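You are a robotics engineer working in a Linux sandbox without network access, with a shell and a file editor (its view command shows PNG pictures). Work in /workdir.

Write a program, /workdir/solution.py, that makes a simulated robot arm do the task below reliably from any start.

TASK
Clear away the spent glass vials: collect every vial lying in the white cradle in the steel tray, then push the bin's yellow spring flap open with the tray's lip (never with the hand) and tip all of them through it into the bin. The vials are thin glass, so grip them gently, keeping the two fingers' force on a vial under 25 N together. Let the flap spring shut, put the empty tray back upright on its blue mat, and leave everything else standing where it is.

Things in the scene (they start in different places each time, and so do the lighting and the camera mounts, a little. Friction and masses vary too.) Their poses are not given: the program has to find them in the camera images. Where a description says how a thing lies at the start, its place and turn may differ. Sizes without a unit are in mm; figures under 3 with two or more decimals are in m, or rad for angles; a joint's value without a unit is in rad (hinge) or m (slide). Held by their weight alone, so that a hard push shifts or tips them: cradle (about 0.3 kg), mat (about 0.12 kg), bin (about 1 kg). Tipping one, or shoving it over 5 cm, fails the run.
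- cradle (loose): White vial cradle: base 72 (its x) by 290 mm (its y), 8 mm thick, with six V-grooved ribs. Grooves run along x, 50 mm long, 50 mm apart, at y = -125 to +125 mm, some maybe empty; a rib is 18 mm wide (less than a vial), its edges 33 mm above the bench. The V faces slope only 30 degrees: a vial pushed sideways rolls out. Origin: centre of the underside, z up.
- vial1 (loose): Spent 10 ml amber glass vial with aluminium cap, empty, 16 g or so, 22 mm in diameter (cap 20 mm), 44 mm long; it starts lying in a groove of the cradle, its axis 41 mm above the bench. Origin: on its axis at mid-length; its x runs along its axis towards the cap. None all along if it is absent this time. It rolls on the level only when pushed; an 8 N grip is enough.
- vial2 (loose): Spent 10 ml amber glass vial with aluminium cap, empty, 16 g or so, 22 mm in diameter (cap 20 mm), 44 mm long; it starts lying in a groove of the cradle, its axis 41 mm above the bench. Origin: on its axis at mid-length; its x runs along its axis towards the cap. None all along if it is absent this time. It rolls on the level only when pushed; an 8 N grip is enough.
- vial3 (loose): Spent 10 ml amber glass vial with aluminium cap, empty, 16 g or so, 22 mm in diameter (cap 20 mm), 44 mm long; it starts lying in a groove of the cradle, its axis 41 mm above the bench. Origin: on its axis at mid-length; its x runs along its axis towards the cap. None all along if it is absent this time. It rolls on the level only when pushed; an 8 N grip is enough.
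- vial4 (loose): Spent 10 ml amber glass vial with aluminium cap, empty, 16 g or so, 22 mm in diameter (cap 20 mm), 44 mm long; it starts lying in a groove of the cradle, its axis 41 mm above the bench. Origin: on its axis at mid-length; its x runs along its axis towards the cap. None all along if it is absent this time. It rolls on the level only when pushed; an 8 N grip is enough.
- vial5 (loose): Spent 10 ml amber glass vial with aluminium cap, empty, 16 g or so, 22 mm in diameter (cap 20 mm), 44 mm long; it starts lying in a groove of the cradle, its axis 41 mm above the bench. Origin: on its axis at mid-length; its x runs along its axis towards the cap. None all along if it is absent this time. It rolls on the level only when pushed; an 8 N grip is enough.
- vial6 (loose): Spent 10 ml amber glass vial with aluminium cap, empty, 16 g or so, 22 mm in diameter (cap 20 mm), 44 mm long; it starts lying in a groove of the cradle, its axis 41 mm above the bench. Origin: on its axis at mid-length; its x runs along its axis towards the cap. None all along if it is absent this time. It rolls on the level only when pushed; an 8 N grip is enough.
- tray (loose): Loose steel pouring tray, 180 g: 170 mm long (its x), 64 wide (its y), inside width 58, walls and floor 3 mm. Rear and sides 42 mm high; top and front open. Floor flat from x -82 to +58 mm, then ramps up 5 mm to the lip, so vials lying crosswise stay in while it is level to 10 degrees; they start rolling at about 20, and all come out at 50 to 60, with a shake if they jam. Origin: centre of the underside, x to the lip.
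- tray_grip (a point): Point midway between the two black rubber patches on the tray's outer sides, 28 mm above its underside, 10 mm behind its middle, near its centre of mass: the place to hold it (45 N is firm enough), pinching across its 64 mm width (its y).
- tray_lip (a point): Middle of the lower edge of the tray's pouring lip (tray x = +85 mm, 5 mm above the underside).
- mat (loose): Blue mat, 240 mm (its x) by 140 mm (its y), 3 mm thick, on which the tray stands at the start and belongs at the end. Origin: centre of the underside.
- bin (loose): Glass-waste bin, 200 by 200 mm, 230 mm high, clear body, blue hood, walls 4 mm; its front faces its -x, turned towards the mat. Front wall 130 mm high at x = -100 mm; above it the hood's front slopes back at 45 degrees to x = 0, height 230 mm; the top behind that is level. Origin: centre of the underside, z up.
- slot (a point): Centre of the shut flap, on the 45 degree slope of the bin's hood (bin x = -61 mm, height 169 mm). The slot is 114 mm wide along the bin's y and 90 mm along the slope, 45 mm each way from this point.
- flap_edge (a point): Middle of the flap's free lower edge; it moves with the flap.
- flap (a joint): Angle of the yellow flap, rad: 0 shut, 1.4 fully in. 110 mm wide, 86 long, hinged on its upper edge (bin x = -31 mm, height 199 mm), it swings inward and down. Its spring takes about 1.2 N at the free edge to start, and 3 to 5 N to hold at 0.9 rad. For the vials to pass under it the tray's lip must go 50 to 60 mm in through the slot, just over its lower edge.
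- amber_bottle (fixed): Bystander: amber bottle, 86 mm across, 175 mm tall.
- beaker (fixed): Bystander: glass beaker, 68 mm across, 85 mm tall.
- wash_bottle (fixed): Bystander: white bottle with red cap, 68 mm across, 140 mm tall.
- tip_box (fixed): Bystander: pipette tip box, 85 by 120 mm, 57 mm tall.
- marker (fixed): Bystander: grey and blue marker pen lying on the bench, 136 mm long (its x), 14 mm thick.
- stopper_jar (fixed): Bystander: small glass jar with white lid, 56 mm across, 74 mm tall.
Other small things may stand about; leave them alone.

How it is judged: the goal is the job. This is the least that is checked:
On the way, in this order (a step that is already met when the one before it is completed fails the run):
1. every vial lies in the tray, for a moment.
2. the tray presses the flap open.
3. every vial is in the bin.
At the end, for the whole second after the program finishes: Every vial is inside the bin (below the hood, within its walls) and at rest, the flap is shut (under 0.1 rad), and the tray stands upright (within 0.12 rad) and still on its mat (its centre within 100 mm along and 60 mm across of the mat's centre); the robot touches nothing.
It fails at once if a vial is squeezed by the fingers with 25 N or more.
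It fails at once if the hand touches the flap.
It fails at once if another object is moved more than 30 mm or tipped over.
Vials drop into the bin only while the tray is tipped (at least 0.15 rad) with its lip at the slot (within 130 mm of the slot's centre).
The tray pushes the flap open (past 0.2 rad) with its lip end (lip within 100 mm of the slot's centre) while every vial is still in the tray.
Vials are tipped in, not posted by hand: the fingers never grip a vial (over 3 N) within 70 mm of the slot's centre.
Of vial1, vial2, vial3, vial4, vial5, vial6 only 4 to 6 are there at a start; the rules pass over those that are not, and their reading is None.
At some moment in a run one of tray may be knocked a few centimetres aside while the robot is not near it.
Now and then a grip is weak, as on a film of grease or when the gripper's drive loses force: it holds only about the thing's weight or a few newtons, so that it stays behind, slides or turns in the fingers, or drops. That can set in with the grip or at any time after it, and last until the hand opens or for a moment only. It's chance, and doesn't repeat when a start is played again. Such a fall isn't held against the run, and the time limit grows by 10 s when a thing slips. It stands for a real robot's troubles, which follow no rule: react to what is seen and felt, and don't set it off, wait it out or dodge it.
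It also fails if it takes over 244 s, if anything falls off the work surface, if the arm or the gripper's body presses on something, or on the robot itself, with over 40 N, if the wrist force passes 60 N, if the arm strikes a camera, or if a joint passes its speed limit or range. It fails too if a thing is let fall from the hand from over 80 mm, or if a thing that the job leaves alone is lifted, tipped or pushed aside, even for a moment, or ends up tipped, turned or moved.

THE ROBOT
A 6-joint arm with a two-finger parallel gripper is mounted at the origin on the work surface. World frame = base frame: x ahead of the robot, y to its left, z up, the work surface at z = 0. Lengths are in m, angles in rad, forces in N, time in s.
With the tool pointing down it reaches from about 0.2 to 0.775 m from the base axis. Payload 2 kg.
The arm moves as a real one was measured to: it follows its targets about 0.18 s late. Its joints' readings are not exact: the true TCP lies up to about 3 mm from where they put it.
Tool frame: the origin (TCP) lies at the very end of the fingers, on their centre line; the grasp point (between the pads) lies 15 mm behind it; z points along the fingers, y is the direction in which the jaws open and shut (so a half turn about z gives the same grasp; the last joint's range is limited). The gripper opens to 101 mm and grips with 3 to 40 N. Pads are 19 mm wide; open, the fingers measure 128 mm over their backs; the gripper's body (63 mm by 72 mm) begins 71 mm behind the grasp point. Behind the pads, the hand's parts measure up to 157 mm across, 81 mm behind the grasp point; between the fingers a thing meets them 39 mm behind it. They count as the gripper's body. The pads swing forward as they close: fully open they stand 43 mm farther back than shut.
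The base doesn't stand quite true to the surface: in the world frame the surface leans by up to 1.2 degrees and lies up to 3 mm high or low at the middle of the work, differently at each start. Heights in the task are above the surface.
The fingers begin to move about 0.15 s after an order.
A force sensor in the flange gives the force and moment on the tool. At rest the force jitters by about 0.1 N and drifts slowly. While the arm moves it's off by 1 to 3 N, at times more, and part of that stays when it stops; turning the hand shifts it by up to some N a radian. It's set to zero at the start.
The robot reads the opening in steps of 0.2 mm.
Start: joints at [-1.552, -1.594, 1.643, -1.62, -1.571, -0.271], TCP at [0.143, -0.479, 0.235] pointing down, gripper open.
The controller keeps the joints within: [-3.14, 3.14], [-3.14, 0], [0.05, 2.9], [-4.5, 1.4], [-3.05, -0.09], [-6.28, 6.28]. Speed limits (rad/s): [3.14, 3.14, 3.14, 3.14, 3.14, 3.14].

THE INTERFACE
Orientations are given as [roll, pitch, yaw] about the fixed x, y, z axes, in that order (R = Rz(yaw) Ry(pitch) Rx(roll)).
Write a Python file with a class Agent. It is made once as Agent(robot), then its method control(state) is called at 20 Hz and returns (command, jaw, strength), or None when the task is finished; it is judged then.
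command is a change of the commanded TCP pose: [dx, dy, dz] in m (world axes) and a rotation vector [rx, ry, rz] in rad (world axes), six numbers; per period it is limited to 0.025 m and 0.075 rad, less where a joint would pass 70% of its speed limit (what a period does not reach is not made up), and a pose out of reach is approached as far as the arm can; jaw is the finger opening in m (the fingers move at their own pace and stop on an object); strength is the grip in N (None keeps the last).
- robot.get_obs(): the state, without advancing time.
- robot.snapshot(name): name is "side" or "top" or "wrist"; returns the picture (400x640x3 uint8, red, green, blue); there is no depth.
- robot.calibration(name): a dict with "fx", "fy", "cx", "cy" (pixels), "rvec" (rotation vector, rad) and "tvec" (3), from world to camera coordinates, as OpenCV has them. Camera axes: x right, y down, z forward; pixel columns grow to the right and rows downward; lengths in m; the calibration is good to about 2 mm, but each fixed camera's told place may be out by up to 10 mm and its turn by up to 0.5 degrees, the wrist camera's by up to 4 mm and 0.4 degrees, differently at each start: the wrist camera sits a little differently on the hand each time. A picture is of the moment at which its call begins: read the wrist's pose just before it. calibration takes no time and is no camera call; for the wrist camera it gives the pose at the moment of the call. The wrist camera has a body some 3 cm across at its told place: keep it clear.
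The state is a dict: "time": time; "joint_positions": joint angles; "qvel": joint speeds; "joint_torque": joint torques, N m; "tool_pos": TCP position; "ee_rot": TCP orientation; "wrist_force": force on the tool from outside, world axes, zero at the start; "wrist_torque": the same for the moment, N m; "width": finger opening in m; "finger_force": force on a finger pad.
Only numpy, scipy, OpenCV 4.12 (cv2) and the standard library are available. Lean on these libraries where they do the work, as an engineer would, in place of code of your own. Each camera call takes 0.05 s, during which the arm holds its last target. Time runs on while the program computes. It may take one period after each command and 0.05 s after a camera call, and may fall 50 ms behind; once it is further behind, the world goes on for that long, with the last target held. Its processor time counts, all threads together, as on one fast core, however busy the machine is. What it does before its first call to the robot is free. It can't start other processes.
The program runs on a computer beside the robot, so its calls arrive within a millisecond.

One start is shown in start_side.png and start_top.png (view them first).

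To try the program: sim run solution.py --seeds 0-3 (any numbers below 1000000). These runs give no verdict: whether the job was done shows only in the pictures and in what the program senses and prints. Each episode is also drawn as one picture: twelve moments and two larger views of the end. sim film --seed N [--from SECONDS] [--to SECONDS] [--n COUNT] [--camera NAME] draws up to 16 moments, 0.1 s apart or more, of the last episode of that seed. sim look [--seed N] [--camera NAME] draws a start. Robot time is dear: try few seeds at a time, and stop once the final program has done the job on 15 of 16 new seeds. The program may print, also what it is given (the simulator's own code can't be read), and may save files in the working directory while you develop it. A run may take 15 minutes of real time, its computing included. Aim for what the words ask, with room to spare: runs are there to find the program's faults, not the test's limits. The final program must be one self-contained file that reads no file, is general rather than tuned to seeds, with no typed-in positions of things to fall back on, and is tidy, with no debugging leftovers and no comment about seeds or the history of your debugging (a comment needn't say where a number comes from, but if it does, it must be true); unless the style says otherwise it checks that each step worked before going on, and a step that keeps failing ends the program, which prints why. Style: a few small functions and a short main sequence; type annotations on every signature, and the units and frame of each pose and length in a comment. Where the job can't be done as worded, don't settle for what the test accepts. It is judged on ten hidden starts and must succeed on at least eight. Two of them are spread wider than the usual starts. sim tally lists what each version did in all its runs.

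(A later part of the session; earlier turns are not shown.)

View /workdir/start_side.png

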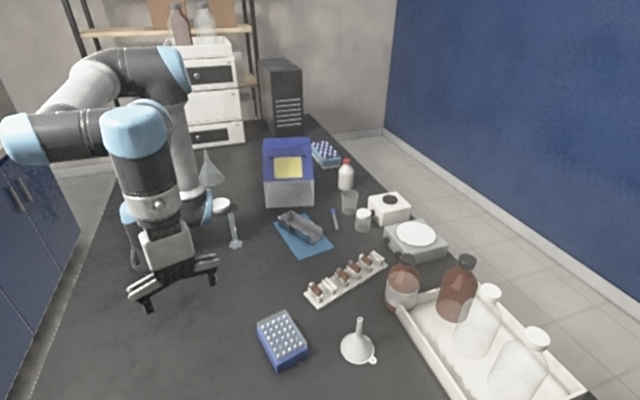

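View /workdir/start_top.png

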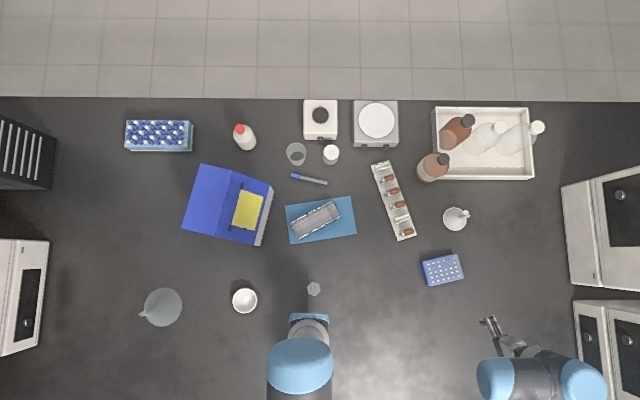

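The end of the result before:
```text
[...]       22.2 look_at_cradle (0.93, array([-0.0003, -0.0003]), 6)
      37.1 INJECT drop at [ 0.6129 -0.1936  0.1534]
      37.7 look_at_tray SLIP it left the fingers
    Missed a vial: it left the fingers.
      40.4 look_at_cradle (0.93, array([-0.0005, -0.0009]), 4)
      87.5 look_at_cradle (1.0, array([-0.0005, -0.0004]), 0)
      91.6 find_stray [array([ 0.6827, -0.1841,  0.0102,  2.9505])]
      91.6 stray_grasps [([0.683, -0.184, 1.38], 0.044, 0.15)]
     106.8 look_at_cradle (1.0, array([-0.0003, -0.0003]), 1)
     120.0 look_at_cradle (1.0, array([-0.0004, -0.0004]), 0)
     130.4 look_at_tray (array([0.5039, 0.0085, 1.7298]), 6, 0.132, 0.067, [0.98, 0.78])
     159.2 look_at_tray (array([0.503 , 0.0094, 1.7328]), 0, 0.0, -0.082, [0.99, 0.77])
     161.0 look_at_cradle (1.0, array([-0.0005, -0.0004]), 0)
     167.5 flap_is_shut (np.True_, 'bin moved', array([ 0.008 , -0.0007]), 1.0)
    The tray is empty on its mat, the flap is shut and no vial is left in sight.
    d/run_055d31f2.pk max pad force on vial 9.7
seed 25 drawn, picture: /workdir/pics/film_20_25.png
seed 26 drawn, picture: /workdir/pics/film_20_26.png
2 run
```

```bash
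cd /workdir; python3 - <<'E'
import pickle,numpy as np
np.set_printoptions(precision=4,suppress=True,linewidth=170)
L=pickle.load(open('d/run_05657360.pk','rb'));T=L['tr']
for a,b in ((45.3,46.4),(53.8,54.8),(62.2,63.3)): print(T[(T[:,0]>a)&(T[:,0]<b)][:,[0,1,2,3,6,7,8,9,10]])
T=pickle.load(open('d/run_053dbbe1.pk','rb'))['tr']; print(T[(T[:,0]>78)&(T[:,0]<89)][::4][:,[0,1,2,3,6,7,8,9,10]])
E
sim film --seed 25 --from 45.2 --to 46.7 --n 8 --camera wrist
```

```text
[[45.3167  0.5539 -0.273   0.0353  0.9331  1.3309  0.9742  0.0359  0.    ]
 [45.3667  0.5539 -0.2731  0.0352  1.0254  0.9436  1.3353  0.0359  0.    ]
 [45.4167  0.5539 -0.273   0.0352  1.0291  1.1248  0.9275  0.0359  0.    ]
 [45.4667  0.5539 -0.2731  0.0351  1.2465  0.8771  1.0211  0.031   0.    ]
 [45.5167  0.5539 -0.2731  0.0351  1.1273  1.0465  0.8771  0.0247  0.    ]
 [45.5667  0.554  -0.2731  0.0352  1.1324  0.9079  1.7084  0.0213  8.6927]
 [45.6167  0.554  -0.2731  0.0352  1.5191  0.9343  1.7038  0.0213  8.7129]
 [45.6667  0.554  -0.2731  0.0352  1.5095  0.9407  1.7821  0.0213  8.7137]
 [45.7167  0.554  -0.2731  0.0352  1.4776  0.8348  1.5402  0.0215  8.5284]
 [45.7667  0.554  -0.2731  0.0351  1.4189  0.8316  0.9687  0.0219  1.4675]
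 [45.8167  0.5539 -0.2731  0.0352  1.3964  0.9964  0.9312  0.0219  1.1081]
 [45.8667  0.5539 -0.273   0.0355  0.7577  1.098   0.3035  0.0219  1.0009]
 [45.9167  0.5539 -0.273   0.0362  0.6961  0.8192  0.3621  0.0219  0.9693]
 [45.9667  0.5539 -0.273   0.0374  0.2556  0.8008  0.1106  0.0219  0.948 ]
 [46.0167  0.5539 -0.273   0.0391  0.6025  0.7136  0.3195  0.0219  0.9181]
 [46.0667  0.5539 -0.273   0.0414 -0.2303  0.7401  0.0789  0.0219  0.8794]
 [46.1167  0.5539 -0.273   0.0442  0.901   0.3993  0.7625  0.0217  0.8762]
 [46.1667  0.554  -0.2731  0.0471  1.5527  0.2212  0.7975  0.02    0.7855]
 [46.2167  0.5541 -0.2731  0.05    2.04    0.14    2.3618  0.0169  0.8789]
 [46.2667  0.5542 -0.2732  0.0525  1.8522  0.2389  2.2541  0.0122  0.964 ]
 [46.3167  0.5542 -0.2732  0.0545  1.2911  1.1064  2.5223  0.0053  0.9668]
 [46.3667  0.554  -0.2731  0.0561  0.2621  0.8757  0.4194  0.0017  0.    ]]
[[53.8167  0.554  -0.2731  0.0351  0.4465  0.3729  0.8347  0.0359  0.    ]
 [53.8667  0.554  -0.2731  0.0351  0.8288  0.5299  0.6183  0.031   0.    ]
 [53.9167  0.554  -0.2731  0.0351  0.8599  0.5469  0.6322  0.0247  0.    ]
 [53.9667  0.5541 -0.2731  0.0352  0.5573  0.649   1.286   0.0213  8.6715]
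 [54.0167  0.554  -0.2731  0.0352  1.0724  0.4379  1.1717  0.0213  8.693 ]
 [54.0667  0.5541 -0.2731  0.0352  0.889   0.581   1.2847  0.0213  8.694 ]
 [54.1167  0.554  -0.2731  0.0352  0.9259  0.3334  1.4373  0.0215  8.526 ]
 [54.1667  0.554  -0.2731  0.0351  0.7654  0.337   0.8308  0.0219  1.5769]
 [54.2167  0.554  -0.2731  0.0352  0.7317  0.4304  0.5149  0.0219  1.3144]
 [54.2667  0.5539 -0.273   0.0355  0.7215  0.7802  0.5534  0.0219  1.2318]
 [54.3167  0.5539 -0.273   0.0362  0.7382  0.831   0.6717  0.0219  1.2022]
 [54.3667  0.5539 -0.273   0.0373  1.2498  0.3425  0.7599  0.0219  1.1753]
 [54.4167  0.5539 -0.273   0.0391  1.6078  0.5181  0.245   0.0219  1.137 ]
 [54.4667  0.5539 -0.273   0.0414  1.8647  0.5643 -0.1907  0.0219  1.0879]
 [54.5167  0.5539 -0.273   0.0442  1.7473  0.4975  0.1633  0.0217  1.1223]
 [54.5667  0.554  -0.2731  0.0471  0.8082  0.1347  1.7817  0.02    0.993 ]
 [54.6167  0.5541 -0.2732  0.05    1.1596  0.6428  2.345   0.0167  1.1052]
 [54.6667  0.5542 -0.2732  0.0525  1.1336  0.5043  2.9206  0.0118  1.2702]
 [54.7167  0.5543 -0.2733  0.0545  1.1163  0.003   3.4336  0.0049  1.157 ]
 [54.7667  0.5541 -0.2731  0.0561  0.5077  0.6251  0.7825  0.0021  0.    ]]
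[[62.2167  0.554  -0.2731  0.0351  0.8445  1.1755  0.9575  0.031   0.    ]
 [62.2667  0.554  -0.2731  0.0351  1.0113  1.3039  0.7025  0.0247  0.    ]
 [62.3167  0.5541 -0.2731  0.0352  0.9825  0.9789  1.4104  0.0213  8.6529]
 [62.3667  0.5541 -0.2731  0.0352  1.402   0.9133  1.6105  0.0213  8.6758]
 [62.4167  0.5541 -0.2731  0.0352  1.2568  0.8804  1.5757  0.0213  8.6767]
 [62.4667  0.5541 -0.2731  0.0352  1.4855  0.905   1.6893  0.0213  8.6782]
 [62.5167  0.5541 -0.2731  0.0352  1.1431  0.9655  1.5486  0.0213  8.6776]
 [62.5667  0.554  -0.2731  0.0352  1.3359  0.8811  1.0855  0.0213  8.6388]
 [62.6167  0.5539 -0.273   0.0355  0.8394  0.5152  0.6128  0.0213  8.6187]
 [62.6667  0.5539 -0.273   0.0362  1.2269  0.3008  0.5024  0.0213  8.6186]
 [62.7167  0.5539 -0.273   0.0373  1.295   0.1564  0.9582  0.0213  8.6186]
 [62.7667  0.5539 -0.273   0.0391  1.0649  0.3629  0.3832  0.0213  8.6186]
 [62.8167  0.5539 -0.273   0.0414 -0.0269  0.7539 -0.1406  0.0213  8.6184]
 [62.8667  0.5539 -0.273   0.0441  1.4746  0.9184  0.3052  0.0213  8.6187]
 [62.9167  0.554  -0.2731  0.0471  0.8164  1.3987  0.9507  0.0213  8.6189]
 [62.9667  0.554  -0.2731  0.0498  0.5695  0.7431  1.0357  0.0213  8.6191]
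 [63.0167  0.554  -0.2731  0.0523 -0.2831  0.5332  0.7449  0.0213  8.619 ]
 [63.0667  0.554  -0.2731  0.0542  0.7424  1.2411  0.7099  0.0213  8.619 ]
 [63.1167  0.554  -0.2731  0.0559  0.5295  0.0621 -0.5648  0.0213  8.6189]
 [63.1667  0.5539 -0.273   0.058   0.2972  1.3847 -0.4215  0.0213  8.6184]
 [63.2167  0.5538 -0.273   0.0613  0.0383  1.1201 -0.6659  0.0213  8.6179]
 [63.2667  0.5538 -0.273   0.0663 -0.1383  0.6177 -1.5763  0.0213  8.6179]]
[[78.05    0.6371 -0.1685  0.0413  3.7245  2.2485  0.2917  0.058   0.    ]
 [78.25    0.6371 -0.1685  0.0365  3.6379  2.0189 -0.1231  0.058   0.    ]
 [78.45    0.6371 -0.1685  0.0349  3.4722  2.6064 -0.304   0.058   0.    ]
 [78.65    0.6371 -0.1685  0.0336  2.8923  2.5352  0.1005  0.058   0.    ]
 [78.85    0.6371 -0.1685  0.0314  2.9198  2.0247  0.3813  0.058   0.    ]
 [79.05    0.6371 -0.1685  0.029   2.9673  1.5485  0.1948  0.058   0.    ]
 [79.25    0.6371 -0.1685  0.0266  3.3     2.4423 -0.0101  0.058   0.    ]
 [79.45    0.6371 -0.1685  0.0242  3.2765  2.737   0.5331  0.058   0.    ]
 [79.65    0.6371 -0.1685  0.0218  4.0929  2.238   0.2639  0.058   0.    ]
 [79.85    0.6371 -0.1685  0.0194  4.2631  2.0687 -0.0824  0.058   0.    ]
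 [80.05    0.6371 -0.1685  0.017   4.7986  2.448  -0.2946  0.058   0.    ]
 [80.25    0.6371 -0.1685  0.0146  3.8686  2.586   0.3362  0.058   0.    ]
 [80.45    0.6371 -0.1685  0.0122  3.8214  2.1975  0.3859  0.058   0.    ]
 [80.65    0.6371 -0.1685  0.0098  4.1013  1.8807  0.1713  0.058   0.    ]
 [80.85    0.6371 -0.1685  0.0089  4.2517  2.0778  0.3867  0.058   0.    ]
 [81.05    0.6371 -0.1685  0.0088  4.2199  2.062   0.1785  0.053   0.    ]
 [81.25    0.6372 -0.1686  0.0089  3.9188  2.3175  1.978   0.0441  9.0279]
 [81.45    0.6371 -0.1685  0.0092  3.9526  2.2838 -0.1103  0.0441  8.9015]
 [81.65    0.6369 -0.1685  0.015   3.2885  2.2653 -1.4153  0.0441  8.8829]
 [81.85    0.6372 -0.1686  0.0274  3.5888  2.5239 -0.769   0.0441  8.9014]
 [82.05    0.6371 -0.1685  0.0359  4.0016  1.2428 -1.6013  0.0441  8.902 ]
 [82.25    0.637  -0.1685  0.0602  3.6314  2.5117 -1.7218  0.0441  8.9022]
 [82.45    0.6378 -0.1689  0.112   3.5912  2.4838 -0.3928  0.0441  8.9009]
 [82.65    0.6355 -0.1693  0.1488  3.4512  2.1516 -0.0763  0.0441  8.9021]
 [82.85    0.6298 -0.17    0.1543  4.3233  1.7108 -0.1832  0.0441  8.903 ]
 [83.05    0.624  -0.1711  0.1549  5.133   1.0577 -0.6235  0.0441  8.9034]
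 [83.25    0.6182 -0.1722  0.155   4.7881 -0.0209 -0.6563  0.0441  8.9035]
 [83.45    0.6124 -0.1734  0.155   5.5143  0.4012 -0.1898  0.0441  8.9038]
 [83.65    0.6066 -0.1745  0.155   4.4079 -0.6599 -0.3083  0.0441  8.904 ]
 [83.85    0.6008 -0.1756  0.155   5.1546 -1.8551 -0.9372  0.0441  8.904 ]
 [84.05    0.595  -0.1768  0.155   4.2513 -1.987   0.5641  0.0441  8.9042]
 [84.25    0.5892 -0.1779  0.155   4.3009 -2.7118 -1.1118  0.0441  8.9041]
 [84.45    0.5834 -0.179   0.155   4.5562 -3.0065 -0.3966  0.0441  8.9041]
 [84.65    0.5776 -0.1802  0.155   3.8429 -2.7083  0.0793  0.0441  8.9043]
 [84.85    0.5718 -0.1813  0.155   2.4736 -3.3631  0.076   0.0441  8.9045]
 [85.05    0.566  -0.1824  0.155   2.6337 -3.0626  0.1699  0.0441  8.9044]
 [85.25    0.5603 -0.1835  0.155   1.6546 -3.3222  0.0745  0.0441  8.9041]
 [85.45    0.5571 -0.1847  0.1353  1.5017 -3.5542  0.2174  0.0441  8.9049]
 [85.65    0.5562 -0.1847  0.0862  1.8345 -2.8402 -1.4171  0.0441  8.9057]
 [85.85    0.5556 -0.1844  0.0592  0.7275 -1.9232 -0.6392  0.0441  8.9053]
 [86.05    0.5556 -0.1844  0.0546  0.3893 -3.0964  0.0789  0.0441  8.9043]
 [86.25    0.5557 -0.1844  0.0521  0.3838 -2.6884  0.0672  0.0441  8.9044]
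 [86.45    0.5557 -0.1844  0.0479  0.9643 -2.9593  0.0681  0.0441  8.9042]
 [86.65    0.5557 -0.1844  0.0435  1.3453 -3.9412 -0.515   0.0441  8.9043]
 [86.85    0.5557 -0.1844  0.0391  0.5152 -3.1158 -0.9352  0.0441  8.9045]
 [87.05    0.5557 -0.1844  0.0347  0.3373 -3.1053 -0.8061  0.0441  8.9044]
 [87.25    0.5561 -0.1847  0.0312  2.1292 -3.0102  7.9969  0.0441  6.8907]
 [87.45    0.5557 -0.1845  0.0314  1.2256 -2.8497 -0.4943  0.0492  0.    ]
 [87.65    0.5557 -0.1844  0.0317  1.3145 -2.7768 -0.6054  0.0561  0.    ]
 [87.85    0.5555 -0.1844  0.0331  0.9716 -2.4996 -0.9798  0.0561  0.    ]
 [88.05    0.5556 -0.1844  0.0541  0.0806 -2.697  -0.8666  0.0561  0.    ]
 [88.25    0.5561 -0.1847  0.0874 -0.4899 -1.9083  0.3085  0.0561  0.    ]
 [88.45    0.5557 -0.1844  0.1072  1.2772 -3.4199 -1.4043  0.0447  0.    ]
 [88.65    0.5556 -0.1856  0.1421  1.4863 -2.1252  0.3445  0.0359  0.    ]
 [88.85    0.5511 -0.1913  0.155   0.683  -3.5408 -0.6278  0.0359  0.    ]]
picture: /workdir/pics/part_6_25.png
```

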